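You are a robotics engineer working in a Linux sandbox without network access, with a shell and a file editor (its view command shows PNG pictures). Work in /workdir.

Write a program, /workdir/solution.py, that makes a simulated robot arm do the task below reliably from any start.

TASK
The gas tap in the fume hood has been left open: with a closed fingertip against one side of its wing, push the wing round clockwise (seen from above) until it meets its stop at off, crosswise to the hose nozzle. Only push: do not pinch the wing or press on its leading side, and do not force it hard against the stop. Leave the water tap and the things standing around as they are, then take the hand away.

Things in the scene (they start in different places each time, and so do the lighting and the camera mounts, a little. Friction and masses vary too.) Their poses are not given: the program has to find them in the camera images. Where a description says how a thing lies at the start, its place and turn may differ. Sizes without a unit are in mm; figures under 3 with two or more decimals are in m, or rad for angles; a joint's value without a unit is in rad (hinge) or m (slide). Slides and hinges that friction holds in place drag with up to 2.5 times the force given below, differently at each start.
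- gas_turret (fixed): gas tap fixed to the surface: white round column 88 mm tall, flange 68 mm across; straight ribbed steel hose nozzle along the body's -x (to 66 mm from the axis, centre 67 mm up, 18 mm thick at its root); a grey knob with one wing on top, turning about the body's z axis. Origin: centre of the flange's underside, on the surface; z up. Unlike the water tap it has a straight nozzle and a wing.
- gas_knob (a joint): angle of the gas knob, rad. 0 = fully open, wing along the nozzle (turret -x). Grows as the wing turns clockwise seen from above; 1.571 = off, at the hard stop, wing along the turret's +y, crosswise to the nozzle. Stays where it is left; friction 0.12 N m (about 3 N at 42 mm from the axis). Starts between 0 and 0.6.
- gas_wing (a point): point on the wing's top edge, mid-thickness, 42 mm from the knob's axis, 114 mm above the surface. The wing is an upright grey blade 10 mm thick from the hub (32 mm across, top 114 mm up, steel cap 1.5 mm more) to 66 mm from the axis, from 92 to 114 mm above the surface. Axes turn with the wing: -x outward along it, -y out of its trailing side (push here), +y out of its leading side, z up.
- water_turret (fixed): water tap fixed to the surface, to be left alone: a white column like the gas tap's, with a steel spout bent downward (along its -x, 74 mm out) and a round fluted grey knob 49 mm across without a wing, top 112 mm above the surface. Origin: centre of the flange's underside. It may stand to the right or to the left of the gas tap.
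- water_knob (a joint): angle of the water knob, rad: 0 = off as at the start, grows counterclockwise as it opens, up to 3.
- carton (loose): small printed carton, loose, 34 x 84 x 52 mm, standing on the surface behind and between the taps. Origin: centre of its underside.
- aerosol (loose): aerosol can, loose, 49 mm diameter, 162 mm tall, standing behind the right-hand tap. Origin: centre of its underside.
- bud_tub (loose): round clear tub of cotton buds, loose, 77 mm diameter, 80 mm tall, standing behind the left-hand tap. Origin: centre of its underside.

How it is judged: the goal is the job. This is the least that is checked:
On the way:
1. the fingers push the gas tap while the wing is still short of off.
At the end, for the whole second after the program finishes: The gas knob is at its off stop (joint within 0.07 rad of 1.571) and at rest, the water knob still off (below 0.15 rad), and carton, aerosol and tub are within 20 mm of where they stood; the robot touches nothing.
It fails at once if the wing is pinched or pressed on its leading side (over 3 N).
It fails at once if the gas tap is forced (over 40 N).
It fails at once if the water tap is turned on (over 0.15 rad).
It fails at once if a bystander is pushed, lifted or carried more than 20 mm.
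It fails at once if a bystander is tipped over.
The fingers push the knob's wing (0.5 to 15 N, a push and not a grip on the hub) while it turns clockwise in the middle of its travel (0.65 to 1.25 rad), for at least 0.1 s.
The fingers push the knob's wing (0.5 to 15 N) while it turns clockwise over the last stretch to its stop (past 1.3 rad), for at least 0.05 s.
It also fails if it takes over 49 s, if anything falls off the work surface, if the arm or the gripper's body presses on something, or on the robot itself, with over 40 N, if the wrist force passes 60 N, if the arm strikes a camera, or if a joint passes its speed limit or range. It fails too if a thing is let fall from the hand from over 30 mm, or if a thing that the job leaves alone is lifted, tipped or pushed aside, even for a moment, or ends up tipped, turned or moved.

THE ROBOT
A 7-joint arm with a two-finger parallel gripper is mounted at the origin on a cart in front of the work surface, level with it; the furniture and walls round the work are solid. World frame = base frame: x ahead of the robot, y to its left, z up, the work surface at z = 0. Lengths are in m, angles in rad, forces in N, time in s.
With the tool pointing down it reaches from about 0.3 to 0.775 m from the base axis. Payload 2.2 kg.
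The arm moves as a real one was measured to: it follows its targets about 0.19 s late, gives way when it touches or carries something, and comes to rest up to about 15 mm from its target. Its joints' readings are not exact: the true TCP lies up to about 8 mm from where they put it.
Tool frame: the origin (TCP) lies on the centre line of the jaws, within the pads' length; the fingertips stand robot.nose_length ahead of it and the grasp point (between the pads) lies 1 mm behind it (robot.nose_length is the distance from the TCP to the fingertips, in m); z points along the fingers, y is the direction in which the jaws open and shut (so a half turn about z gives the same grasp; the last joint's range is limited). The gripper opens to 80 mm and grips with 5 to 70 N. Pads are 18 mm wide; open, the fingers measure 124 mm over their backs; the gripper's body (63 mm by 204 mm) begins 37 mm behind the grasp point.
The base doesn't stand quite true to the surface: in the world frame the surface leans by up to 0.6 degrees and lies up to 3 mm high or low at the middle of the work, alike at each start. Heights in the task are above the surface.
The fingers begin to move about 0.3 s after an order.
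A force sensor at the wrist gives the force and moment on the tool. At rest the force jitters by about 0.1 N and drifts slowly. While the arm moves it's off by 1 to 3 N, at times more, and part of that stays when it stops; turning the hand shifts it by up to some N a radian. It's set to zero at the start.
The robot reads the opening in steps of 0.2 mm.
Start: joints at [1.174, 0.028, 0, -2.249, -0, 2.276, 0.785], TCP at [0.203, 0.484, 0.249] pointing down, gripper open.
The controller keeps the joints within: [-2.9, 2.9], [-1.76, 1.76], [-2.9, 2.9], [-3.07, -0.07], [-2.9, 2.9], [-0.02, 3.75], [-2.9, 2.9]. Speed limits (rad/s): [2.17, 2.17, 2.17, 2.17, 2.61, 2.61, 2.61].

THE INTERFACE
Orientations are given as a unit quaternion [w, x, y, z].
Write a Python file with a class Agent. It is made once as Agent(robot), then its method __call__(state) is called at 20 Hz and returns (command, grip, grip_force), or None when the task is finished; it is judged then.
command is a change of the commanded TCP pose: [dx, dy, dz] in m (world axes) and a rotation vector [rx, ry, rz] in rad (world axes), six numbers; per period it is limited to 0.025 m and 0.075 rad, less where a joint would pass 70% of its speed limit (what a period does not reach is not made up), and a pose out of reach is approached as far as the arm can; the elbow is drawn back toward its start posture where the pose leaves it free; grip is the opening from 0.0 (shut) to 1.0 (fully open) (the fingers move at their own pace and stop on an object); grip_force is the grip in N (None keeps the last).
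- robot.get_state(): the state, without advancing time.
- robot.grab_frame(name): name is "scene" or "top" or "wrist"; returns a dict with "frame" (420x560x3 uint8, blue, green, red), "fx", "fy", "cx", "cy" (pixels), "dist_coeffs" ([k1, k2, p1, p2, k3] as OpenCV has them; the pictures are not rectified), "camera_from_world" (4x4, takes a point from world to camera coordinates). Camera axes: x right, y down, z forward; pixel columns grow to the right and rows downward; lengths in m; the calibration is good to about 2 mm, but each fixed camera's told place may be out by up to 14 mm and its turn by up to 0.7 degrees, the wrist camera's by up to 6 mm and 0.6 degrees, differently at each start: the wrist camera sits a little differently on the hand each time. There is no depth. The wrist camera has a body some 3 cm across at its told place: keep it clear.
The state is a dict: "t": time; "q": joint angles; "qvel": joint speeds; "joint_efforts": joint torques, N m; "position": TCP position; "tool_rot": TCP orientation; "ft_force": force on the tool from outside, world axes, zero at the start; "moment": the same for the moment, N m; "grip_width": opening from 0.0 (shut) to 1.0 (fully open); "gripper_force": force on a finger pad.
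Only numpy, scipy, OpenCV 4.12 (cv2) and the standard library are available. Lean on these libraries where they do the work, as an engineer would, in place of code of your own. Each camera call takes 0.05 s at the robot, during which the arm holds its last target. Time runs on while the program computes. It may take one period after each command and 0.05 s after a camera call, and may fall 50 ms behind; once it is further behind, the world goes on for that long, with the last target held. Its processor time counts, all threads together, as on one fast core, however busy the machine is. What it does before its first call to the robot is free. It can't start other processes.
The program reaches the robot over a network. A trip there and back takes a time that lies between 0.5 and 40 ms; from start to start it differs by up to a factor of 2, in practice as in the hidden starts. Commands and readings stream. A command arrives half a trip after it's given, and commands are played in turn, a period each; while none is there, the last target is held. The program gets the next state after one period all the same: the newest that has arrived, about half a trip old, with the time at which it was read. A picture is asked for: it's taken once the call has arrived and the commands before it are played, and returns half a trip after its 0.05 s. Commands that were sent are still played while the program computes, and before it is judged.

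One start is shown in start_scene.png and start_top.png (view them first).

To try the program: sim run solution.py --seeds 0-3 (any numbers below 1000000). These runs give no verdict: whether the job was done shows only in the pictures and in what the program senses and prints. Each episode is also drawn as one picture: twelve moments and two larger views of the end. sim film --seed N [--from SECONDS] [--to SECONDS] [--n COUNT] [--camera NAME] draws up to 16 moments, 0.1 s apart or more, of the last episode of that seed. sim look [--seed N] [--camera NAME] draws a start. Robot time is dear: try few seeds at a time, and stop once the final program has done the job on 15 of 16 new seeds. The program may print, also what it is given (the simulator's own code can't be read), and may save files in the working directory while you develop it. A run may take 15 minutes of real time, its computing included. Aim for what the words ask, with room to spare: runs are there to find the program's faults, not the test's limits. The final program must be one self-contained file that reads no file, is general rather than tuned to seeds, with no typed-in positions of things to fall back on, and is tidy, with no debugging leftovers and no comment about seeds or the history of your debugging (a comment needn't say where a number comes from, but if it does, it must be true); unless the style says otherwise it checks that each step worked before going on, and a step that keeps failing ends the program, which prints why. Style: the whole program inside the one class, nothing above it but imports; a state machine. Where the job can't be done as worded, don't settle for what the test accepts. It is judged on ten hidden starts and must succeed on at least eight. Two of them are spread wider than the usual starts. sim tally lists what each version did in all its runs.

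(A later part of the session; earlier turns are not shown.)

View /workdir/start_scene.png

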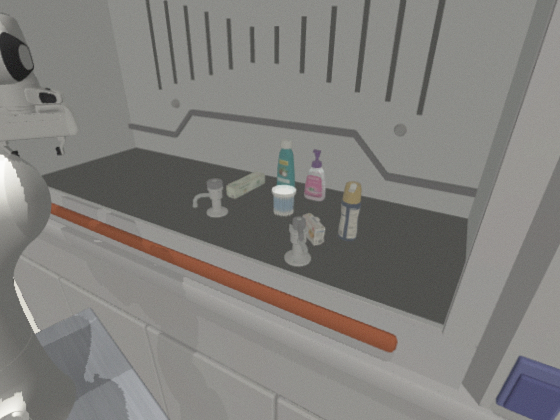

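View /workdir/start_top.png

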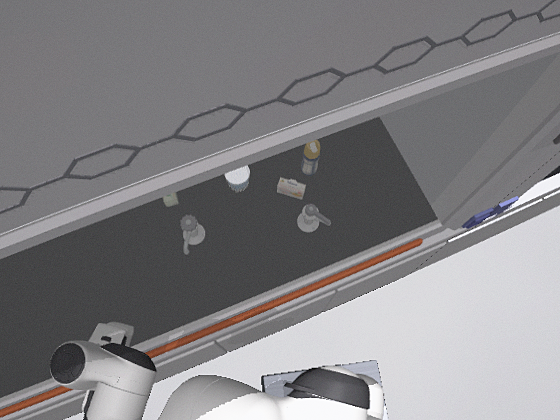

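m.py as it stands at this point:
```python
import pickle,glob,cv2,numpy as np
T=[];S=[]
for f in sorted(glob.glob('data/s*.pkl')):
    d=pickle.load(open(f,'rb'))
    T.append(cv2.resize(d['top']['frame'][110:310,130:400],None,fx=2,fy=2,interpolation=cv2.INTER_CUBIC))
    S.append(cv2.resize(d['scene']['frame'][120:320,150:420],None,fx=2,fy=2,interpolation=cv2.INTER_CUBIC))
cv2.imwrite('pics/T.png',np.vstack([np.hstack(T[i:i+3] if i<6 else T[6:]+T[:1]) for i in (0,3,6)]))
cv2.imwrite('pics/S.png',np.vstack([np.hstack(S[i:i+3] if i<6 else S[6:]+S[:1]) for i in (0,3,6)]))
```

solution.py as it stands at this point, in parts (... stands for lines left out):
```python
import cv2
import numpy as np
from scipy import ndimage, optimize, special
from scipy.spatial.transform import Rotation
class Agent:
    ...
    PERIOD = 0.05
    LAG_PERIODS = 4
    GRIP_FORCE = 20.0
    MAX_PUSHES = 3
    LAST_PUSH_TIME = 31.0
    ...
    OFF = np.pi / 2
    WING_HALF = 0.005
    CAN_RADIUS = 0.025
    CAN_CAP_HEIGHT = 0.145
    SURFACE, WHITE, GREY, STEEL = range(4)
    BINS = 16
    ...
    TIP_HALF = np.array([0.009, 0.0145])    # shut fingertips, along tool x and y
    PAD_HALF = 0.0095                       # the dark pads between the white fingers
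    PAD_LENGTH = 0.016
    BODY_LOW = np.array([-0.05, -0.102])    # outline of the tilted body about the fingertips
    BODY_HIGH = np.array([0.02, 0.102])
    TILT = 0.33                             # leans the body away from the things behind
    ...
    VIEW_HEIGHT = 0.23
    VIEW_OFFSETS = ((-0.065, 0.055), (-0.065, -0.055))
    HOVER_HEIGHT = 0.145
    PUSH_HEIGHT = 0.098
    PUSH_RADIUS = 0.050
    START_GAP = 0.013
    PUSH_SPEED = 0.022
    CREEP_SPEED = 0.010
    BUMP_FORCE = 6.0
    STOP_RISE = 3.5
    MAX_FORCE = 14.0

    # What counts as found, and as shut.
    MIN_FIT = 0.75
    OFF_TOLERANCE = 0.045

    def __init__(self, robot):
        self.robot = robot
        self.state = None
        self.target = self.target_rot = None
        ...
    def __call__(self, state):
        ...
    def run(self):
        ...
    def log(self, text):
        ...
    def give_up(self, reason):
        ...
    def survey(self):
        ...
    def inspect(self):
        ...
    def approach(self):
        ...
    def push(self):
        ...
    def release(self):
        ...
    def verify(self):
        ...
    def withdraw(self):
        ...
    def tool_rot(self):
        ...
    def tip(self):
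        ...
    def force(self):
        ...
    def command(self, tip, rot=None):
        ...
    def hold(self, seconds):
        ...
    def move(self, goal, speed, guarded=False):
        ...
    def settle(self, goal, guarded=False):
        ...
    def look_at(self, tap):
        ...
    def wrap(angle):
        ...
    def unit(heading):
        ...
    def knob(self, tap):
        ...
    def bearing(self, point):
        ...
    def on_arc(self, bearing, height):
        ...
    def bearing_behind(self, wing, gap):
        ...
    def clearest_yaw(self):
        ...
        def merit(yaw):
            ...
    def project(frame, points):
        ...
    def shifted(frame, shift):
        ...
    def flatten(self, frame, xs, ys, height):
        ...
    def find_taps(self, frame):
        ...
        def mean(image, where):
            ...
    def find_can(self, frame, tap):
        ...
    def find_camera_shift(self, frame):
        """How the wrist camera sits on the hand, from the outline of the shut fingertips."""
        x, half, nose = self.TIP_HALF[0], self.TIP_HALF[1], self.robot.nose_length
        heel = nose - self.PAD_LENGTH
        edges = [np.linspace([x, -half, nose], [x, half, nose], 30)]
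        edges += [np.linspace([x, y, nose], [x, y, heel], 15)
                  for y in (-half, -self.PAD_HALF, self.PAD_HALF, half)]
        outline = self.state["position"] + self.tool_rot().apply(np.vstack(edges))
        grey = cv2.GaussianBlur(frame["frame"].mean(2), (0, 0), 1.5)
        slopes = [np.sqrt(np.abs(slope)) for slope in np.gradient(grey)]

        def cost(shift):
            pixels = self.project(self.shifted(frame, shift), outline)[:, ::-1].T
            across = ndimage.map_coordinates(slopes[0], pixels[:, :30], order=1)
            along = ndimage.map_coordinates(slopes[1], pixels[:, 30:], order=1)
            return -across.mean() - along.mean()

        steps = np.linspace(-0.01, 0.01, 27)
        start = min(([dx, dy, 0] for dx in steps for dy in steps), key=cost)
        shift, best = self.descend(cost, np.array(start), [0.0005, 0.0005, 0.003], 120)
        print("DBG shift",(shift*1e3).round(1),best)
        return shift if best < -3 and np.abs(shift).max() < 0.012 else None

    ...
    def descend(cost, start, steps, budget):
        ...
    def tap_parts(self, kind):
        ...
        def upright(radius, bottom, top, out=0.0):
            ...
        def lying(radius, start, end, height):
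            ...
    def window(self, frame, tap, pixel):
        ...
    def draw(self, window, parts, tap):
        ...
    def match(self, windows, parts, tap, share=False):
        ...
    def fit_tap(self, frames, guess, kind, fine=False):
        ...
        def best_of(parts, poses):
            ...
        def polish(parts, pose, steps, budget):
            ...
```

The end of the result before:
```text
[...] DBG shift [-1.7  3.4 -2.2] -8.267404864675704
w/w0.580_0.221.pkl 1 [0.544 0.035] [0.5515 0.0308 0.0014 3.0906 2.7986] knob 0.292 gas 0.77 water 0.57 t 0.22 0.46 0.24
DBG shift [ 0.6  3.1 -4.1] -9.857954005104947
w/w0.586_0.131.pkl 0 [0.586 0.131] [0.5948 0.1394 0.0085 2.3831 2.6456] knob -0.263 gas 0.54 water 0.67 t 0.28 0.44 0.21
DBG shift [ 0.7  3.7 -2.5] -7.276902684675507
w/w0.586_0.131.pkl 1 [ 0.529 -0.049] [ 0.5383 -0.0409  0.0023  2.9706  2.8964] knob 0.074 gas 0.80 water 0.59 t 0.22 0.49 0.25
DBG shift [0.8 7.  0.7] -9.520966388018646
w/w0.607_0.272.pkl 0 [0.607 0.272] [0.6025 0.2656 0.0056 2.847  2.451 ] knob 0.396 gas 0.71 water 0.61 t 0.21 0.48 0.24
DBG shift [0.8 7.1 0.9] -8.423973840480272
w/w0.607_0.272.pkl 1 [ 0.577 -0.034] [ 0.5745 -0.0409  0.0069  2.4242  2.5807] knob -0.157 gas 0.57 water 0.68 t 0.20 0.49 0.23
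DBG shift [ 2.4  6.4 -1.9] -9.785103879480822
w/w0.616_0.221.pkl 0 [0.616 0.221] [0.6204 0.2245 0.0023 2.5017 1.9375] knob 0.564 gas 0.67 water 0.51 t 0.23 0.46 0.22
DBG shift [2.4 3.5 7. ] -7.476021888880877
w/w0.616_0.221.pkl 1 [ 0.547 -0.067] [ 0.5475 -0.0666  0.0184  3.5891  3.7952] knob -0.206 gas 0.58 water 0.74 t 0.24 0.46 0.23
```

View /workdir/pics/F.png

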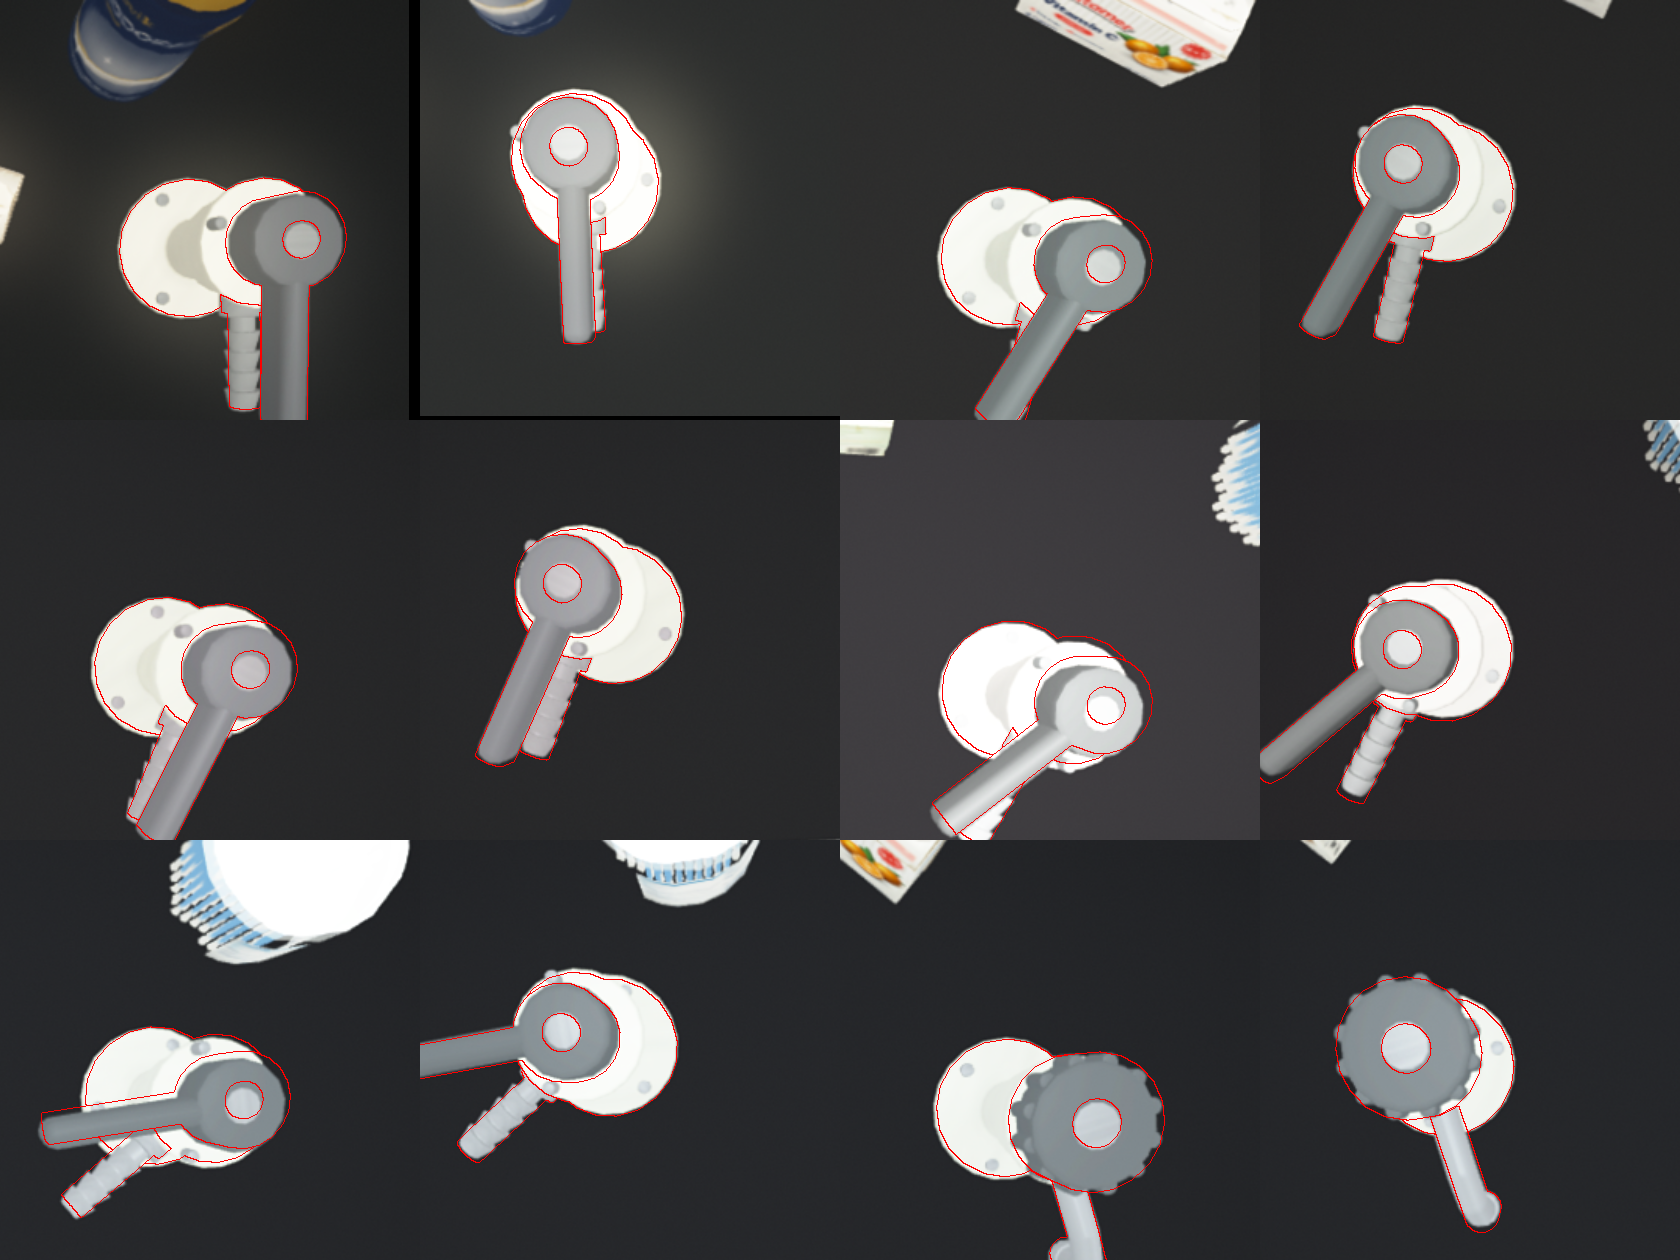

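```bash
cd /workdir; sed -i 's/\[0.0005, 0.0005, 0.003\], 120/[0.0005, 0.0005, 0], 60/; s/MIN_FIT = 0.75/MIN_FIT = 0.5/; /DBG cand/d' solution.py
cat > mkdbg.py <<'E'
s=open('solution.py').read()
s+='''
import pickle
_fit=Agent.fit_tap
def fit(self,frames,guess,kind,fine=False):
    r=_fit(self,frames,guess,kind,fine)
    if fine: pickle.dump((frames,guess,r),open('/workdir/v/%.3f_%.3f_%04.1f.pkl'%(guess[0],guess[1],self.state['t']),'wb'))
    return r
Agent.fit_tap=fit
'''
open('dbg.py','w').write(s)
E
mkdir -p v; python3 mkdbg.py; sim run dbg.py --seeds 1-2 > o.txt; cat o.txt
```

```text
seed 1: ran (23.92 s, 0.32 s of it while the program computed)
  peaks (forces smoothed over 0.04 s; joint_speed as a share of its limit): {'wrist_N': 7.77, 'joint_speed': 0.39}
  printed:
    DBG shift [-3.8  5.7  0. ] -8.802446150049398
      7.0 s  tap at [ 0.673 -0.103  0.001], knob at 0.01 rad, fit 0.77 as gas tap, 0.57 as water tap
    DBG 10.67 togo 1.945 lead 1.3 F 0.5 [-0.4 -0.1  0.3] [-0.1 -0.1 -0.6]
    DBG 10.72 togo 1.948 lead 2.5 F 0.6 [-0.5 -0.3  0.2] [-0.1 -0.1 -0.7]
    DBG 10.77 togo 1.951 lead 3.7 F 0.5 [-0.1 -0.5  0.2] [-0.  -0.1 -0.6]
    DBG 10.82 togo 1.953 lead 4.8 F 0.4 [-0.3 -0.2  0.2] [-0.  -0.  -0.5]
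    DBG 10.87 togo 1.954 lead 5.9 F 0.6 [-0.5 -0.3  0.1] [ 0.   0.1 -0.4]
    DBG 10.92 togo 1.954 lead 7.0 F 0.4 [-0.2 -0.2  0.2] [ 0.2  0.2 -0.3]
    DBG 10.97 togo 1.953 lead 8.0 F 0.5 [-0.3 -0.2  0.4] [ 0.3  0.5 -0.3]
    DBG 11.02 togo 1.951 lead 9.0 F 0.5 [-0.3 -0.3  0.3] [ 0.6  0.9 -0.2]
    DBG 11.07 togo 1.949 lead 9.9 F 0.6 [-0.3 -0.3  0.4] [ 0.8  1.2 -0.2]
    DBG 11.12 togo 1.946 lead 10.7 F 0.5 [-0.2 -0.4  0.3] [ 1.1  1.6 -0.1]
    DBG 11.17 togo 1.939 lead 11.4 F 0.7 [ 0.  -0.6  0.4] [ 1.4  2.  -0.2]
    DBG 11.22 togo 1.930 lead 11.8 F 0.7 [-0.2 -0.2  0.6] [ 1.6  2.3 -0.5]
    DBG 11.27 togo 1.918 lead 12.2 F 0.5 [-0.3 -0.4  0.2] [ 1.8  2.5 -0.9]
    DBG 11.32 togo 1.903 lead 12.5 F 0.5 [-0.2 -0.   0.5] [ 1.9  2.6 -1.5]
    DBG 11.37 togo 1.887 lead 12.8 F 0.5 [-0.1 -0.2  0.4] [ 2.1  2.7 -2.1]
    DBG 11.42 togo 1.871 lead 13.1 F 0.4 [-0.2 -0.3  0.1] [ 2.2  2.8 -2.7]
    DBG 11.47 togo 1.855 lead 13.4 F 0.5 [ 0.1 -0.4  0.1] [ 2.3  2.8 -3.3]
    DBG 11.52 togo 1.839 lead 13.7 F 1.0 [ 0.4 -0.8  0.5] [ 2.4  2.9 -3.9]
    DBG 11.57 togo 1.823 lead 14.6 F 1.7 [ 0.7 -1.4  0.7] [ 2.6  2.9 -4.4]
    DBG 11.62 togo 1.820 lead 15.8 F 1.5 [ 0.3 -1.3  0.6] [ 2.7  3.1 -4.5]
    DBG 11.67 togo 1.822 lead 16.8 F 2.0 [ 1.1 -1.7  0.1] [ 2.7  3.1 -4.3]
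    DBG 11.72 togo 1.819 lead 17.7 F 2.4 [ 1.3 -2.   0.2] [ 2.7  3.  -4.3]
    DBG 11.77 togo 1.815 lead 18.5 F 2.6 [ 1.6 -2.   0.2] [ 2.7  3.  -4.1]
    DBG 11.82 togo 1.809 lead 19.3 F 2.8 [ 1.6 -2.2  0.1] [ 2.6  2.9 -3.9]
    DBG 11.87 togo 1.802 lead 19.9 F 3.0 [ 1.6 -2.5  0.1] [ 2.5  2.8 -3.7]
    DBG 11.92 togo 1.794 lead 20.6 F 3.0 [ 1.7 -2.5  0.1] [ 2.4  2.6 -3.4]
    DBG 11.97 togo 1.785 lead 21.2 F 3.9 [ 2.3 -3.2 -0. ] [ 2.4  2.5 -3. ]
    DBG 12.02 togo 1.775 lead 21.8 F 4.0 [ 2.4 -3.2 -0. ] [ 2.2  2.3 -2.7]
    DBG 12.07 togo 1.765 lead 22.3 F 4.1 [ 2.3 -3.3 -0. ] [ 2.1  2.2 -2.2]
    DBG 12.12 togo 1.753 lead 22.7 F 3.8 [ 2.3 -3.  -0.1] [ 2.1  2.1 -1.9]
    DBG 12.17 togo 1.739 lead 23.0 F 3.7 [ 2.1 -3.  -0.2] [ 2.1  2.  -1.5]
    DBG 12.22 togo 1.723 lead 23.2 F 3.9 [ 2.5 -3.   0.2] [ 2.1  1.9 -1.2]
    DBG 12.27 togo 1.705 lead 23.4 F 3.7 [ 2.3 -2.9 -0.2] [ 2.1  1.9 -0.9]
    DBG 12.32 togo 1.686 lead 23.5 F 3.8 [ 2.2 -3.2  0.1] [ 2.2  1.9 -0.6]
    DBG 12.37 togo 1.667 lead 23.6 F 3.8 [ 2.1 -3.2 -0. ] [ 2.4  2.  -0.4]
    DBG 12.42 togo 1.648 lead 23.8 F 4.1 [ 2.2 -3.4  0.5] [ 2.5  2.  -0.1]
    DBG 12.47 togo 1.629 lead 23.9 F 3.8 [ 2.3 -3.   0.5] [2.6 2.  0.1]
    DBG 12.52 togo 1.610 lead 24.1 F 3.7 [ 2.2 -2.9  0.7] [2.7 2.  0.2]
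    DBG 12.57 togo 1.591 lead 24.3 F 4.1 [ 2.6 -3.1  0.5] [2.9 2.  0.3]
    DBG 12.62 togo 1.573 lead 24.5 F 4.0 [ 2.6 -3.   0.7] [3.  2.  0.5]
    DBG 12.67 togo 1.555 lead 24.7 F 3.9 [ 2.4 -3.   0.7] [3.1 2.  0.6]
    DBG 12.72 togo 1.537 lead 24.9 F 4.0 [ 2.2 -3.2  0.8] [3.2 2.  0.7]
    DBG 12.77 togo 1.520 lead 25.2 F 4.1 [ 2.2 -3.4  0.8] [3.3 2.  0.8]
    DBG 12.82 togo 1.503 lead 25.4 F 4.2 [ 2.8 -3.1  0.5] [3.4 2.  0.9]
    DBG 12.87 togo 1.486 lead 25.7 F 4.3 [ 2.8 -3.2  0.3] [3.5 2.  1. ]
    DBG 12.92 togo 1.469 lead 25.9 F 4.3 [ 2.8 -3.2  0.8] [3.6 2.  1. ]
    DBG 12.97 togo 1.452 lead 26.2 F 4.3 [ 2.9 -3.2  0.6] [3.8 2.  1.1]
    DBG 13.02 togo 1.436 lead 26.5 F 4.7 [ 2.8 -3.7  0.5] [3.9 1.9 1.1]
    DBG 13.07 togo 1.419 lead 26.7 F 4.7 [ 3.  -3.5  0.6] [4.1 1.9 1.2]
    DBG 13.12 togo 1.401 lead 26.9 F 4.6 [ 3.  -3.3  0.7] [4.2 1.9 1.2]
    DBG 13.17 togo 1.382 lead 27.0 F 4.5 [ 2.9 -3.4  0.9] [4.5 1.9 1.2]
    DBG 13.22 togo 1.363 lead 27.3 F 5.7 [ 3.5 -4.4  0.8] [4.7 1.9 1.2]
    DBG 13.27 togo 1.346 lead 27.7 F 5.3 [ 3.6 -4.   0.3] [4.9 1.9 1.2]
    DBG 13.32 togo 1.333 lead 28.2 F 5.5 [ 3.4 -4.3  0.6] [5.  1.9 1.2]
    DBG 13.37 togo 1.322 lead 28.8 F 6.0 [ 3.8 -4.6  0.7] [5.2 1.9 1.2]
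    DBG 13.42 togo 1.312 lead 29.4 F 6.0 [ 3.4 -4.9  0.6] [5.3 1.9 1.2]
    DBG 13.47 togo 1.301 lead 29.9 F 6.2 [ 3.6 -5.   0.8] [5.5 1.9 1.2]
    DBG 13.52 togo 1.289 lead 30.3 F 5.9 [ 3.4 -4.7  0.9] [5.6 1.8 1.1]
    DBG 13.57 togo 1.275 lead 30.6 F 6.4 [ 3.7 -5.2  0.7] [5.7 1.8 1.2]
    DBG 13.62 togo 1.260 lead 30.9 F 6.2 [ 3.3 -5.3  0.5] [5.9 1.7 1.1]
    DBG 13.67 togo 1.243 lead 31.1 F 6.4 [ 3.6 -5.2  0.8] [6.  1.7 1.1]
    DBG 13.72 togo 1.225 lead 31.3 F 6.1 [ 2.6 -5.5  0.7] [6.2 1.6 1.1]
    DBG 13.77 togo 1.206 lead 31.4 F 6.1 [ 3.  -5.2  0.8] [6.2 1.5 1.1]
    DBG 13.82 togo 1.187 lead 31.5 F 6.2 [ 2.9 -5.5  0.7] [6.2 1.3 1.1]
    DBG 13.87 togo 1.167 lead 31.5 F 5.9 [ 2.8 -5.1  0.9] [6.1 1.2 1. ]
    DBG 13.92 togo 1.145 lead 31.6 F 5.8 [ 2.2 -5.2  1.2] [6. 1. 1.]
    DBG 13.97 togo 1.125 lead 31.6 F 5.8 [ 1.9 -5.3  1. ] [5.8 0.9 1. ]
    DBG 14.02 togo 1.103 lead 31.6 F 6.0 [ 2.1 -5.6  0.9] [5.7 0.7 0.9]
    DBG 14.07 togo 1.081 lead 31.6 F 6.1 [ 1.8 -5.6  1.5] [5.5 0.6 0.8]
    DBG 14.12 togo 1.059 lead 31.6 F 6.0 [ 1.8 -5.6  1.2] [5.4 0.5 0.7]
    DBG 14.17 togo 1.037 lead 31.6 F 6.1 [ 1.8 -5.6  1.8] [5.2 0.3 0.6]
    DBG 14.22 togo 1.016 lead 31.7 F 6.0 [ 1.5 -5.6  1.3] [5.1 0.2 0.6]
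    DBG 14.27 togo 0.994 lead 31.7 F 6.0 [ 1.3 -5.7  1.4] [5.  0.1 0.5]
    DBG 14.32 togo 0.973 lead 31.7 F 5.8 [ 0.9 -5.6  1.2] [4.9 0.  0.3]
    DBG 14.37 togo 0.952 lead 31.8 F 5.8 [ 0.8 -5.6  1.3] [ 4.8 -0.1  0.2]
    DBG 14.42 togo 0.931 lead 31.9 F 5.8 [ 0.7 -5.7  1. ] [ 4.7 -0.2  0.1]
    DBG 14.47 togo 0.910 lead 31.9 F 5.4 [ 0.7 -5.3  1. ] [ 4.6 -0.3  0. ]
    DBG 14.52 togo 0.890 lead 32.0 F 5.6 [ 0.6 -5.5  1.1] [ 4.6 -0.4 -0.1]
    DBG 14.57 togo 0.869 lead 32.1 F 5.8 [ 0.4 -5.6  1. ] [ 4.6 -0.5 -0.1]
    DBG 14.62 togo 0.850 lead 32.3 F 5.6 [ 0.6 -5.5  0.9] [ 4.5 -0.6 -0.2]
    DBG 14.67 togo 0.832 lead 32.5 F 5.8 [ 0.7 -5.7  1. ] [ 4.5 -0.6 -0.3]
    DBG 14.72 togo 0.813 lead 32.6 F 5.9 [ 0.4 -5.8  1. ] [ 4.4 -0.7 -0.3]
    DBG 14.77 togo 0.794 lead 32.8 F 5.6 [ 0.5 -5.5  0.7] [ 4.3 -0.8 -0.4]
    DBG 14.82 togo 0.776 lead 33.0 F 5.9 [ 0.2 -5.8  0.5] [ 4.2 -0.8 -0.4]
    DBG 14.87 togo 0.757 lead 33.1 F 5.6 [ 0.  -5.6  0.5] [ 4.1 -0.9 -0.4]
    DBG 14.92 togo 0.737 lead 33.2 F 5.3 [ 0.  -5.3  0.4] [ 4.  -1.  -0.5]
    DBG 14.97 togo 0.718 lead 33.4 F 5.6 [-0.1 -5.6  0.5] [ 3.9 -1.  -0.5]
    DBG 15.02 togo 0.699 lead 33.5 F 6.1 [-0.1 -6.   0.4] [ 3.8 -1.1 -0.5]
    DBG 15.07 togo 0.680 lead 33.7 F 5.5 [-0.1 -5.4  0.5] [ 3.7 -1.1 -0.5]
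    DBG 15.12 togo 0.661 lead 33.9 F 5.5 [-0.6 -5.5  0.4] [ 3.5 -1.1 -0.5]
    DBG 15.17 togo 0.643 lead 34.1 F 5.5 [-0.5 -5.5  0.3] [ 3.3 -1.1 -0.5]
    DBG 15.22 togo 0.625 lead 34.3 F 5.3 [-0.6 -5.2  0. ] [ 3.2 -1.1 -0.5]
    DBG 15.27 togo 0.606 lead 34.5 F 5.0 [-0.6 -5.   0.3] [ 3.  -1.1 -0.5]
    DBG 15.32 togo 0.589 lead 34.7 F 4.9 [-0.4 -4.9 -0. ] [ 2.7 -1.1 -0.6]
    DBG 15.37 togo 0.571 lead 35.0 F 5.5 [-0.4 -5.5  0.4] [ 2.5 -1.1 -0.6]
    DBG 15.42 togo 0.554 lead 35.2 F 5.3 [-0.4 -5.3  0.5] [ 2.3 -1.  -0.6]
    DBG 15.47 togo 0.538 lead 35.5 F 5.3 [-0.6 -5.2  0.3] [ 2.1 -1.  -0.6]
    DBG 15.52 togo 0.522 lead 35.8 F 4.9 [-0.6 -4.9  0.2] [ 1.8 -0.9 -0.6]
    DBG 15.57 togo 0.506 lead 36.2 F 5.0 [-0.9 -4.9  0. ] [ 1.6 -0.8 -0.6]
    DBG 15.62 togo 0.491 lead 36.6 F 5.1 [-0.9 -5.   0.1] [ 1.3 -0.7 -0.6]
    DBG 15.67 togo 0.476 lead 37.0 F 5.0 [-1.1 -4.9 -0.4] [ 1.1 -0.6 -0.6]
    DBG 15.72 togo 0.462 lead 37.4 F 4.8 [-0.8 -4.7 -0.7] [ 0.9 -0.5 -0.5]
    DBG 15.77 togo 0.449 lead 37.8 F 4.7 [-0.9 -4.4 -1.1] [ 0.8 -0.5 -0.4]
    DBG 15.82 togo 0.436 lead 38.3 F 5.0 [-1.1 -4.6 -1.4] [ 0.7 -0.4 -0.3]
    DBG 15.87 togo 0.423 lead 38.7 F 5.2 [-1.5 -4.8 -1.4] [ 0.6 -0.4 -0.2]
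    DBG 15.92 togo 0.409 lead 39.2 F 4.7 [-1.3 -4.2 -1.5] [ 0.5 -0.3  0. ]
    DBG 15.97 togo 0.396 lead 39.6 F 4.8 [-1.7 -4.3 -1.4] [ 0.5 -0.3  0.2]
    DBG 16.02 togo 0.383 lead 40.0 F 5.0 [-1.5 -4.5 -1.6] [ 0.5 -0.3  0.3]
    DBG 16.07 togo 0.368 lead 40.4 F 5.1 [-2.  -4.4 -1.8] [ 0.5 -0.4  0.4]
    DBG 16.12 togo 0.354 lead 40.7 F 4.9 [-2.3 -4.1 -1.4] [ 0.7 -0.5  0.4]
    DBG 16.17 togo 0.338 lead 40.8 F 4.3 [-2.3 -3.5 -0.9] [ 1.  -0.7  0.4]
    DBG 16.22 togo 0.320 lead 40.9 F 4.8 [-2.5 -3.9 -1.2] [ 1.2 -0.9  0.4]
    DBG 16.27 togo 0.299 lead 41.0 F 4.3 [-2.6 -3.2 -1. ] [ 1.4 -1.1  0.4]
    DBG 16.32 togo 0.279 lead 41.1 F 4.0 [-2.5 -3.  -0.8] [ 1.6 -1.4  0.3]
    DBG 16.37 togo 0.258 lead 41.1 F 4.5 [-2.8 -3.4 -0.9] [ 1.8 -1.6  0.3]
    DBG 16.42 togo 0.238 lead 40.7 F 4.3 [-2.7 -3.1 -1. ] [ 2.  -1.8  0.3]
    DBG 16.47 togo 0.218 lead 40.2 F 4.3 [-2.9 -3.  -1. ] [ 2.2 -2.1  0.3]
    DBG 16.52 togo 0.199 lead 39.7 F 4.5 [-3.1 -3.  -0.9] [ 2.4 -2.3  0.3]
    DBG 16.57 togo 0.180 lead 39.4 F 4.4 [-3.1 -3.  -0.8] [ 2.5 -2.6  0.3]
    DBG 16.62 togo 0.163 lead 39.1 F 3.9 [-2.8 -2.6 -0.5] [ 2.6 -2.8  0.3]
    DBG 16.67 togo 0.148 lead 38.9 F 4.3 [-3.  -3.  -0.7] [ 2.8 -3.   0.3]
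    DBG 16.72 togo 0.134 lead 38.8 F 4.1 [-3.  -2.6 -0.6] [ 2.8 -3.2  0.3]
    DBG 16.77 togo 0.122 lead 38.7 F 4.4 [-3.1 -3.  -0.6] [ 2.9 -3.3  0.2]
    DBG 16.82 togo 0.110 lead 38.7 F 4.4 [-3.3 -2.9 -0.5] [ 3.  -3.5  0.2]
    DBG 16.87 togo 0.098 lead 38.6 F 4.1 [-2.8 -2.9 -0.7] [ 3.  -3.6  0.2]
    DBG 16.92 togo 0.088 lead 38.5 F 4.2 [-2.9 -3.  -0.5] [ 3.1 -3.8  0.2]
    DBG 16.97 togo 0.076 lead 38.5 F 4.4 [-3.1 -3.1 -0.4] [ 3.1 -3.9  0.2]
    DBG 17.02 togo 0.065 lead 38.4 F 4.3 [-3.1 -2.9 -0.6] [ 3.2 -4.1  0.2]
    DBG 17.07 togo 0.054 lead 38.8 F 6.0 [-5.2 -3.1  0.7] [ 3.2 -4.2  0.2]
    DBG 17.12 togo 0.052 lead 39.3 F 6.4 [-5.4 -3.4  0.8] [ 3.3 -4.3  0.1]
    DBG 17.17 togo 0.051 lead 39.8 F 6.7 [-5.7 -3.4  0.9] [ 3.2 -4.3  0.1]
    DBG 17.22 togo 0.051 lead 40.3 F 6.8 [-5.8 -3.4  0.9] [ 3.3 -4.3  0.1]
    DBG 17.27 togo 0.051 lead 40.8 F 6.8 [-5.8 -3.5  0.7] [ 3.2 -4.3  0.1]
    DBG 17.32 togo 0.050 lead 41.2 F 7.0 [-6.  -3.5  0.8] [ 3.2 -4.3  0.1]
    DBG 17.37 togo 0.050 lead 41.7 F 7.1 [-6.  -3.8  0.5] [ 3.3 -4.3  0.2]
    DBG 17.42 togo 0.050 lead 42.2 F 7.5 [-6.5 -3.6  0.7] [ 3.2 -4.3  0.2]
    DBG 17.47 togo 0.049 lead 42.7 F 7.8 [-6.8 -3.8  0.9] [ 3.2 -4.3  0.2]
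     17.5 s  push ended -0.05 rad from the expected stop at 7.7 N, the knob dragged with 4.9 N
     20.9 s  knob at 1.580 rad, fit 0.73
     22.6 s  the gas tap is off
seed 2: ran (23.13 s, 0.32 s of it while the program computed)
  peaks (forces smoothed over 0.04 s; joint_speed as a share of its limit): {'wrist_N': 13.73, 'joint_speed': 0.36}
  printed:
    DBG shift [0.8 6.8 0. ] -9.414419436991633
      5.9 s  tap at [0.602 0.266 0.004], knob at 0.39 rad, fit 0.72 as gas tap, 0.63 as water tap
    DBG 9.88 togo 1.608 lead 0.9 F 0.3 [ 0.   0.3 -0.2] [0.9 0.1 0.3]
    DBG 9.93 togo 1.603 lead 1.8 F 0.3 [-0.1 -0.1 -0.3] [0.8 0.1 0.4]
    DBG 9.98 togo 1.599 lead 2.6 F 0.2 [-0.2  0.  -0.1] [0.8 0.1 0.4]
    DBG 10.03 togo 1.593 lead 3.3 F 0.3 [-0.1  0.1  0.2] [0.7 0.1 0.5]
    DBG 10.08 togo 1.585 lead 3.8 F 0.1 [ 0.1 -0.1 -0. ] [0.6 0.  0.5]
    DBG 10.13 togo 1.573 lead 4.0 F 0.3 [ 0.1 -0.3 -0.2] [0.4 0.  0.6]
    DBG 10.18 togo 1.556 lead 4.1 F 0.5 [-0.3 -0.4 -0.2] [0.3 0.  0.7]
    DBG 10.23 togo 1.535 lead 4.1 F 0.4 [-0.3 -0.3 -0.1] [0.1 0.  0.8]
    DBG 10.28 togo 1.513 lead 4.0 F 0.2 [ 0.1  0.1 -0.2] [-0.  -0.   0.9]
    DBG 10.33 togo 1.489 lead 3.9 F 0.3 [ 0.   0.  -0.3] [-0.2  0.   0.9]
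    DBG 10.38 togo 1.465 lead 3.8 F 0.5 [-0.2  0.4  0. ] [-0.3  0.   0.9]
    DBG 10.43 togo 1.441 lead 3.7 F 0.1 [-0.   0.   0.1] [-0.4  0.   0.9]
    DBG 10.48 togo 1.417 lead 3.6 F 0.4 [-0.3 -0.  -0.3] [-0.4  0.   0.8]
    DBG 10.53 togo 1.394 lead 3.6 F 0.3 [-0.2  0.1 -0.3] [-0.4  0.   0.8]
    DBG 10.58 togo 1.372 lead 3.6 F 0.5 [ 0.2 -0.3 -0.3] [-0.4  0.1  0.7]
    DBG 10.63 togo 1.350 lead 3.6 F 0.8 [-0.2  0.  -0.8] [-0.4  0.1  0.6]
    DBG 10.68 togo 1.328 lead 3.6 F 0.5 [-0.   0.3 -0.5] [-0.3  0.1  0.5]
    DBG 10.73 togo 1.306 lead 3.6 F 1.4 [-0.2 -1.3  0.2] [-0.2  0.   0.4]
    DBG 10.78 togo 1.284 lead 4.7 F 4.2 [-2.8 -2.2  2.3] [-0.1  0.   0.3]
    DBG 10.83 togo 1.283 lead 5.7 F 4.8 [-3.  -2.9  2.4] [ 0.1 -0.   0.1]
    DBG 10.88 togo 1.282 lead 6.8 F 5.1 [-3.2 -3.5  1.9] [ 0.1 -0.   0.1]
    DBG 10.93 togo 1.281 lead 7.8 F 5.0 [-3.1 -3.6  1.7] [ 0.1 -0.   0.2]
    DBG 10.98 togo 1.280 lead 8.9 F 5.2 [-3.  -3.9  1.7] [ 0.1 -0.   0.2]
    DBG 11.03 togo 1.279 lead 9.9 F 6.2 [-3.4 -4.8  2. ] [ 0.1 -0.   0.2]
    DBG 11.08 togo 1.278 lead 10.9 F 6.8 [-3.9 -5.1  2.5] [ 0.1 -0.   0.2]
    DBG 11.13 togo 1.276 lead 11.9 F 6.6 [-3.7 -5.1  2. ] [ 0.1 -0.   0.2]
    DBG 11.18 togo 1.273 lead 12.6 F 6.7 [-3.6 -5.2  2.1] [ 0.1 -0.   0.2]
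    DBG 11.23 togo 1.266 lead 13.2 F 6.8 [-4.  -5.1  2.1] [ 0.2 -0.1  0.2]
    DBG 11.28 togo 1.256 lead 13.6 F 6.8 [-3.9 -5.   2.5] [ 0.4 -0.1  0.2]
    DBG 11.33 togo 1.242 lead 13.9 F 6.8 [-3.9 -5.2  1.9] [ 0.6 -0.2  0.2]
    DBG 11.38 togo 1.226 lead 14.2 F 7.0 [-3.6 -5.6  1.9] [ 0.8 -0.2  0.2]
    DBG 11.43 togo 1.209 lead 14.3 F 6.5 [-3.5 -5.   2.3] [ 1.1 -0.3  0.2]
    DBG 11.48 togo 1.190 lead 14.4 F 6.8 [-3.5 -5.4  2.2] [ 1.4 -0.5  0.2]
    DBG 11.53 togo 1.170 lead 14.5 F 6.8 [-3.4 -5.6  2. ] [ 1.7 -0.6  0.2]
    DBG 11.58 togo 1.150 lead 14.6 F 6.7 [-3.1 -5.7  1.7] [ 2.  -0.7  0.2]
    DBG 11.63 togo 1.130 lead 14.7 F 6.7 [-3.5 -5.5  1.9] [ 2.3 -0.9  0.2]
    DBG 11.68 togo 1.109 lead 14.8 F 7.1 [-3.4 -6.   1.9] [ 2.6 -1.1  0.2]
    DBG 11.73 togo 1.089 lead 14.9 F 7.0 [-3.1 -5.9  2.2] [ 2.8 -1.3  0.2]
    DBG 11.78 togo 1.069 lead 15.0 F 7.1 [-3.  -6.   2.4] [ 3.1 -1.5  0.2]
    DBG 11.83 togo 1.050 lead 15.2 F 7.4 [-2.9 -6.3  2.5] [ 3.4 -1.6  0.2]
    DBG 11.88 togo 1.031 lead 15.3 F 7.4 [-3.  -6.4  2.2] [ 3.6 -1.9  0.2]
    DBG 11.93 togo 1.011 lead 15.4 F 7.3 [-2.8 -6.3  2.5] [ 3.8 -2.1  0.2]
    DBG 11.98 togo 0.992 lead 15.6 F 7.5 [-3.  -6.4  2.5] [ 4.1 -2.3  0.2]
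    DBG 12.03 togo 0.974 lead 15.8 F 7.7 [-2.7 -6.8  2.4] [ 4.3 -2.5  0.2]
    DBG 12.08 togo 0.955 lead 16.0 F 7.7 [-2.8 -6.8  2.4] [ 4.5 -2.7  0.2]
    DBG 12.13 togo 0.937 lead 16.2 F 7.7 [-2.7 -6.9  2. ] [ 4.6 -3.   0.2]
    DBG 12.18 togo 0.919 lead 16.4 F 7.9 [-2.6 -7.1  2.3] [ 4.8 -3.2  0.2]
    DBG 12.23 togo 0.901 lead 16.6 F 8.3 [-2.4 -7.6  2.5] [ 5.  -3.4  0.2]
    DBG 12.28 togo 0.884 lead 16.8 F 8.5 [-2.8 -7.6  2.5] [ 5.1 -3.7  0.2]
    DBG 12.33 togo 0.866 lead 17.0 F 8.2 [-2.6 -7.5  2.2] [ 5.3 -3.9  0.2]
    DBG 12.38 togo 0.848 lead 17.2 F 8.4 [-3.  -7.5  2.3] [ 5.3 -4.1  0.2]
    DBG 12.43 togo 0.829 lead 17.3 F 8.2 [-3.3 -7.3  2.1] [ 5.3 -4.2  0.1]
    DBG 12.48 togo 0.810 lead 17.4 F 8.0 [-3.  -7.2  1.7] [ 5.1 -4.2 -0. ]
    DBG 12.53 togo 0.789 lead 17.4 F 7.8 [-3.2 -7.   1.3] [ 4.7 -4.1 -0.3]
    DBG 12.58 togo 0.767 lead 17.3 F 7.7 [-3.3 -6.9  1.3] [ 4.1 -3.8 -0.6]
    DBG 12.63 togo 0.743 lead 17.2 F 7.8 [-3.3 -6.9  1.5] [ 3.5 -3.4 -0.9]
    DBG 12.68 togo 0.720 lead 17.1 F 7.5 [-3.6 -6.3  1.6] [ 3.  -3.  -1.2]
    DBG 12.73 togo 0.696 lead 17.1 F 7.1 [-3.2 -6.3  1.1] [ 2.5 -2.6 -1.4]
    DBG 12.78 togo 0.673 lead 17.0 F 6.7 [-3.2 -5.8  1.1] [ 2.  -2.2 -1.7]
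    DBG 12.83 togo 0.650 lead 17.0 F 6.7 [-3.5 -5.6  1.2] [ 1.7 -1.9 -1.8]
    DBG 12.88 togo 0.628 lead 17.1 F 6.7 [-3.5 -5.7  1. ] [ 1.4 -1.7 -2. ]
    DBG 12.93 togo 0.607 lead 17.1 F 7.1 [-3.8 -6.   0.8] [ 1.2 -1.5 -2.1]
    DBG 12.98 togo 0.586 lead 17.2 F 7.0 [-3.6 -6.   0.4] [ 1.1 -1.4 -2.2]
    DBG 13.03 togo 0.565 lead 17.3 F 6.7 [-3.6 -5.6  0.4] [ 1.  -1.3 -2.2]
    DBG 13.08 togo 0.545 lead 17.4 F 6.7 [-3.6 -5.6  0.3] [ 0.9 -1.4 -2.2]
    DBG 13.13 togo 0.525 lead 17.5 F 6.7 [-4.  -5.4  0.5] [ 0.9 -1.4 -2.3]
    DBG 13.18 togo 0.506 lead 17.6 F 6.9 [-4.  -5.6  0.1] [ 1.  -1.5 -2.3]
    DBG 13.23 togo 0.486 lead 17.7 F 6.7 [-4.1 -5.3  0.2] [ 1.  -1.6 -2.3]
    DBG 13.28 togo 0.466 lead 17.9 F 6.5 [-4.  -5.1  0.2] [ 1.  -1.7 -2.3]
    DBG 13.33 togo 0.447 lead 18.0 F 6.9 [-4.4 -5.3  0.1] [ 1.  -1.8 -2.3]
    DBG 13.38 togo 0.428 lead 18.2 F 7.2 [-4.5 -5.6  0.1] [ 1.  -1.9 -2.3]
    DBG 13.43 togo 0.409 lead 18.4 F 7.4 [-4.9 -5.5  0.2] [ 1.  -1.9 -2.3]
    DBG 13.48 togo 0.391 lead 18.7 F 7.7 [-5.2 -5.7  0.4] [ 0.9 -1.9 -2.3]
    DBG 13.53 togo 0.376 lead 19.1 F 7.6 [-5.4 -5.3  0.2] [ 0.9 -1.9 -2.3]
    DBG 13.58 togo 0.362 lead 19.6 F 8.2 [-5.7 -5.9  0.1] [ 0.8 -1.8 -2.3]
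    DBG 13.63 togo 0.350 lead 20.1 F 7.9 [-5.4 -5.7  0.4] [ 0.8 -1.8 -2.3]
    DBG 13.68 togo 0.338 lead 20.6 F 7.9 [-5.7 -5.5  0. ] [ 0.7 -1.6 -2.3]
    DBG 13.73 togo 0.325 lead 21.0 F 7.8 [-5.8 -5.3  0. ] [ 0.6 -1.5 -2.3]
    DBG 13.78 togo 0.312 lead 21.4 F 7.9 [-5.7 -5.4 -0.3] [ 0.5 -1.4 -2.3]
    DBG 13.83 togo 0.297 lead 21.7 F 7.9 [-5.9 -5.3  0. ] [ 0.5 -1.2 -2.3]
    DBG 13.88 togo 0.281 lead 21.9 F 7.9 [-6.  -5.1 -0.3] [ 0.4 -1.  -2.2]
    DBG 13.93 togo 0.264 lead 22.3 F 8.5 [-6.3 -5.7  0. ] [ 0.3 -0.8 -2.2]
    DBG 13.98 togo 0.249 lead 22.2 F 9.2 [-6.8 -6.1  0.3] [ 0.2 -0.7 -2.2]
    DBG 14.03 togo 0.237 lead 22.3 F 9.7 [-7.2 -6.5 -0. ] [ 0.2 -0.6 -2.3]
    DBG 14.08 togo 0.229 lead 22.4 F 9.7 [-7.5 -6.2  0.1] [ 0.2 -0.7 -2.2]
    DBG 14.13 togo 0.222 lead 22.7 F 9.8 [-7.5 -6.3  0.3] [ 0.2 -0.8 -2.2]
    DBG 14.18 togo 0.217 lead 22.9 F 9.9 [-7.8 -6.2  0.1] [ 0.2 -0.8 -2.2]
    DBG 14.23 togo 0.212 lead 23.2 F 10.0 [-7.9 -6.1  0.2] [ 0.2 -0.9 -2.2]
    DBG 14.28 togo 0.208 lead 23.5 F 10.0 [-8.  -6.1 -0. ] [ 0.3 -0.9 -2.2]
    DBG 14.33 togo 0.204 lead 23.8 F 9.9 [-8.1 -5.7  0.1] [ 0.3 -1.  -2.2]
    DBG 14.38 togo 0.199 lead 24.1 F 10.2 [-8.2 -6.  -0. ] [ 0.3 -1.  -2.2]
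    DBG 14.43 togo 0.195 lead 24.3 F 10.4 [-8.4 -6.1 -0.3] [ 0.3 -1.1 -2.2]
    DBG 14.48 togo 0.190 lead 24.5 F 10.5 [-8.6 -5.9 -0.1] [ 0.3 -1.1 -2.2]
    DBG 14.53 togo 0.184 lead 24.8 F 10.4 [-8.6 -5.8 -0.5] [ 0.3 -1.2 -2.2]
    DBG 14.58 togo 0.179 lead 25.0 F 10.4 [-8.7 -5.7 -0.4] [ 0.3 -1.2 -2.2]
    DBG 14.63 togo 0.173 lead 25.2 F 10.4 [-8.6 -5.9 -0.2] [ 0.3 -1.3 -2.2]
    DBG 14.68 togo 0.167 lead 25.4 F 10.4 [-8.6 -5.9 -0.5] [ 0.3 -1.4 -2.2]
    DBG 14.73 togo 0.161 lead 25.6 F 10.6 [-8.9 -5.8 -0.4] [ 0.3 -1.4 -2.2]
    DBG 14.78 togo 0.155 lead 25.8 F 10.7 [-8.9 -5.8 -0.8] [ 0.3 -1.5 -2.1]
    DBG 14.83 togo 0.149 lead 26.0 F 10.8 [-9.  -5.9 -0.6] [ 0.3 -1.6 -2.1]
    DBG 14.88 togo 0.143 lead 26.1 F 10.8 [-9.1 -5.8 -0.9] [ 0.3 -1.6 -2.1]
    DBG 14.93 togo 0.136 lead 26.3 F 10.7 [-9.  -5.7 -1. ] [ 0.3 -1.7 -2.1]
    DBG 14.98 togo 0.130 lead 26.5 F 11.0 [-9.3 -5.8 -0.7] [ 0.4 -1.8 -2.1]
    DBG 15.03 togo 0.124 lead 26.7 F 11.0 [-9.2 -5.9 -0.8] [ 0.4 -1.9 -2.1]
    DBG 15.08 togo 0.118 lead 26.9 F 11.1 [-9.5 -5.7 -0.9] [ 0.4 -1.9 -2.1]
    DBG 15.13 togo 0.112 lead 27.1 F 11.1 [-9.4 -5.8 -0.8] [ 0.4 -2.  -2.1]
    DBG 15.18 togo 0.106 lead 27.3 F 10.9 [-9.4 -5.4 -1.2] [ 0.4 -2.  -2.1]
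    DBG 15.23 togo 0.099 lead 27.5 F 11.0 [-9.4 -5.7 -1. ] [ 0.3 -2.1 -2.1]
    DBG 15.28 togo 0.093 lead 27.6 F 11.0 [-9.6 -5.3 -1. ] [ 0.3 -2.  -2. ]
    DBG 15.33 togo 0.086 lead 27.8 F 11.5 [-10.1  -5.3  -0.8] [ 0.3 -1.9 -2. ]
    DBG 15.38 togo 0.079 lead 28.2 F 12.1 [-10.7  -5.6  -0.3] [ 0.3 -1.7 -1.9]
    DBG 15.43 togo 0.078 lead 28.7 F 12.0 [-10.5  -5.7  -0.7] [ 0.2 -1.7 -2. ]
    DBG 15.48 togo 0.078 lead 29.2 F 12.0 [-10.5  -5.7  -0.8] [ 0.3 -1.8 -1.9]
    DBG 15.53 togo 0.078 lead 29.7 F 12.5 [-11.   -5.7  -0.7] [ 0.3 -1.8 -1.9]
    DBG 15.58 togo 0.077 lead 30.2 F 12.5 [-11.1  -5.6  -0.7] [ 0.3 -1.8 -1.9]
    DBG 15.63 togo 0.077 lead 30.7 F 12.7 [-11.5  -5.4  -0.8] [ 0.3 -1.8 -1.9]
    DBG 15.68 togo 0.077 lead 31.1 F 12.7 [-11.4  -5.6  -0.8] [ 0.3 -1.8 -1.9]
    DBG 15.73 togo 0.077 lead 31.6 F 13.0 [-11.7  -5.7  -0.5] [ 0.3 -1.8 -1.9]
    DBG 15.78 togo 0.076 lead 32.1 F 13.2 [-11.9  -5.6  -0.8] [ 0.3 -1.8 -1.9]
    DBG 15.83 togo 0.076 lead 32.6 F 13.4 [-12.1  -5.7  -0.8] [ 0.3 -1.8 -1.9]
     15.8 s  push ended -0.08 rad from the expected stop at 13.3 N, the knob dragged with 9.8 N
     20.4 s  knob at 1.589 rad, fit 0.70
     21.8 s  the gas tap is off
seed 1 drawn, picture: /workdir/pics/film_20_1.png
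seed 2 drawn, picture: /workdir/pics/film_20_2.png
2 run
```

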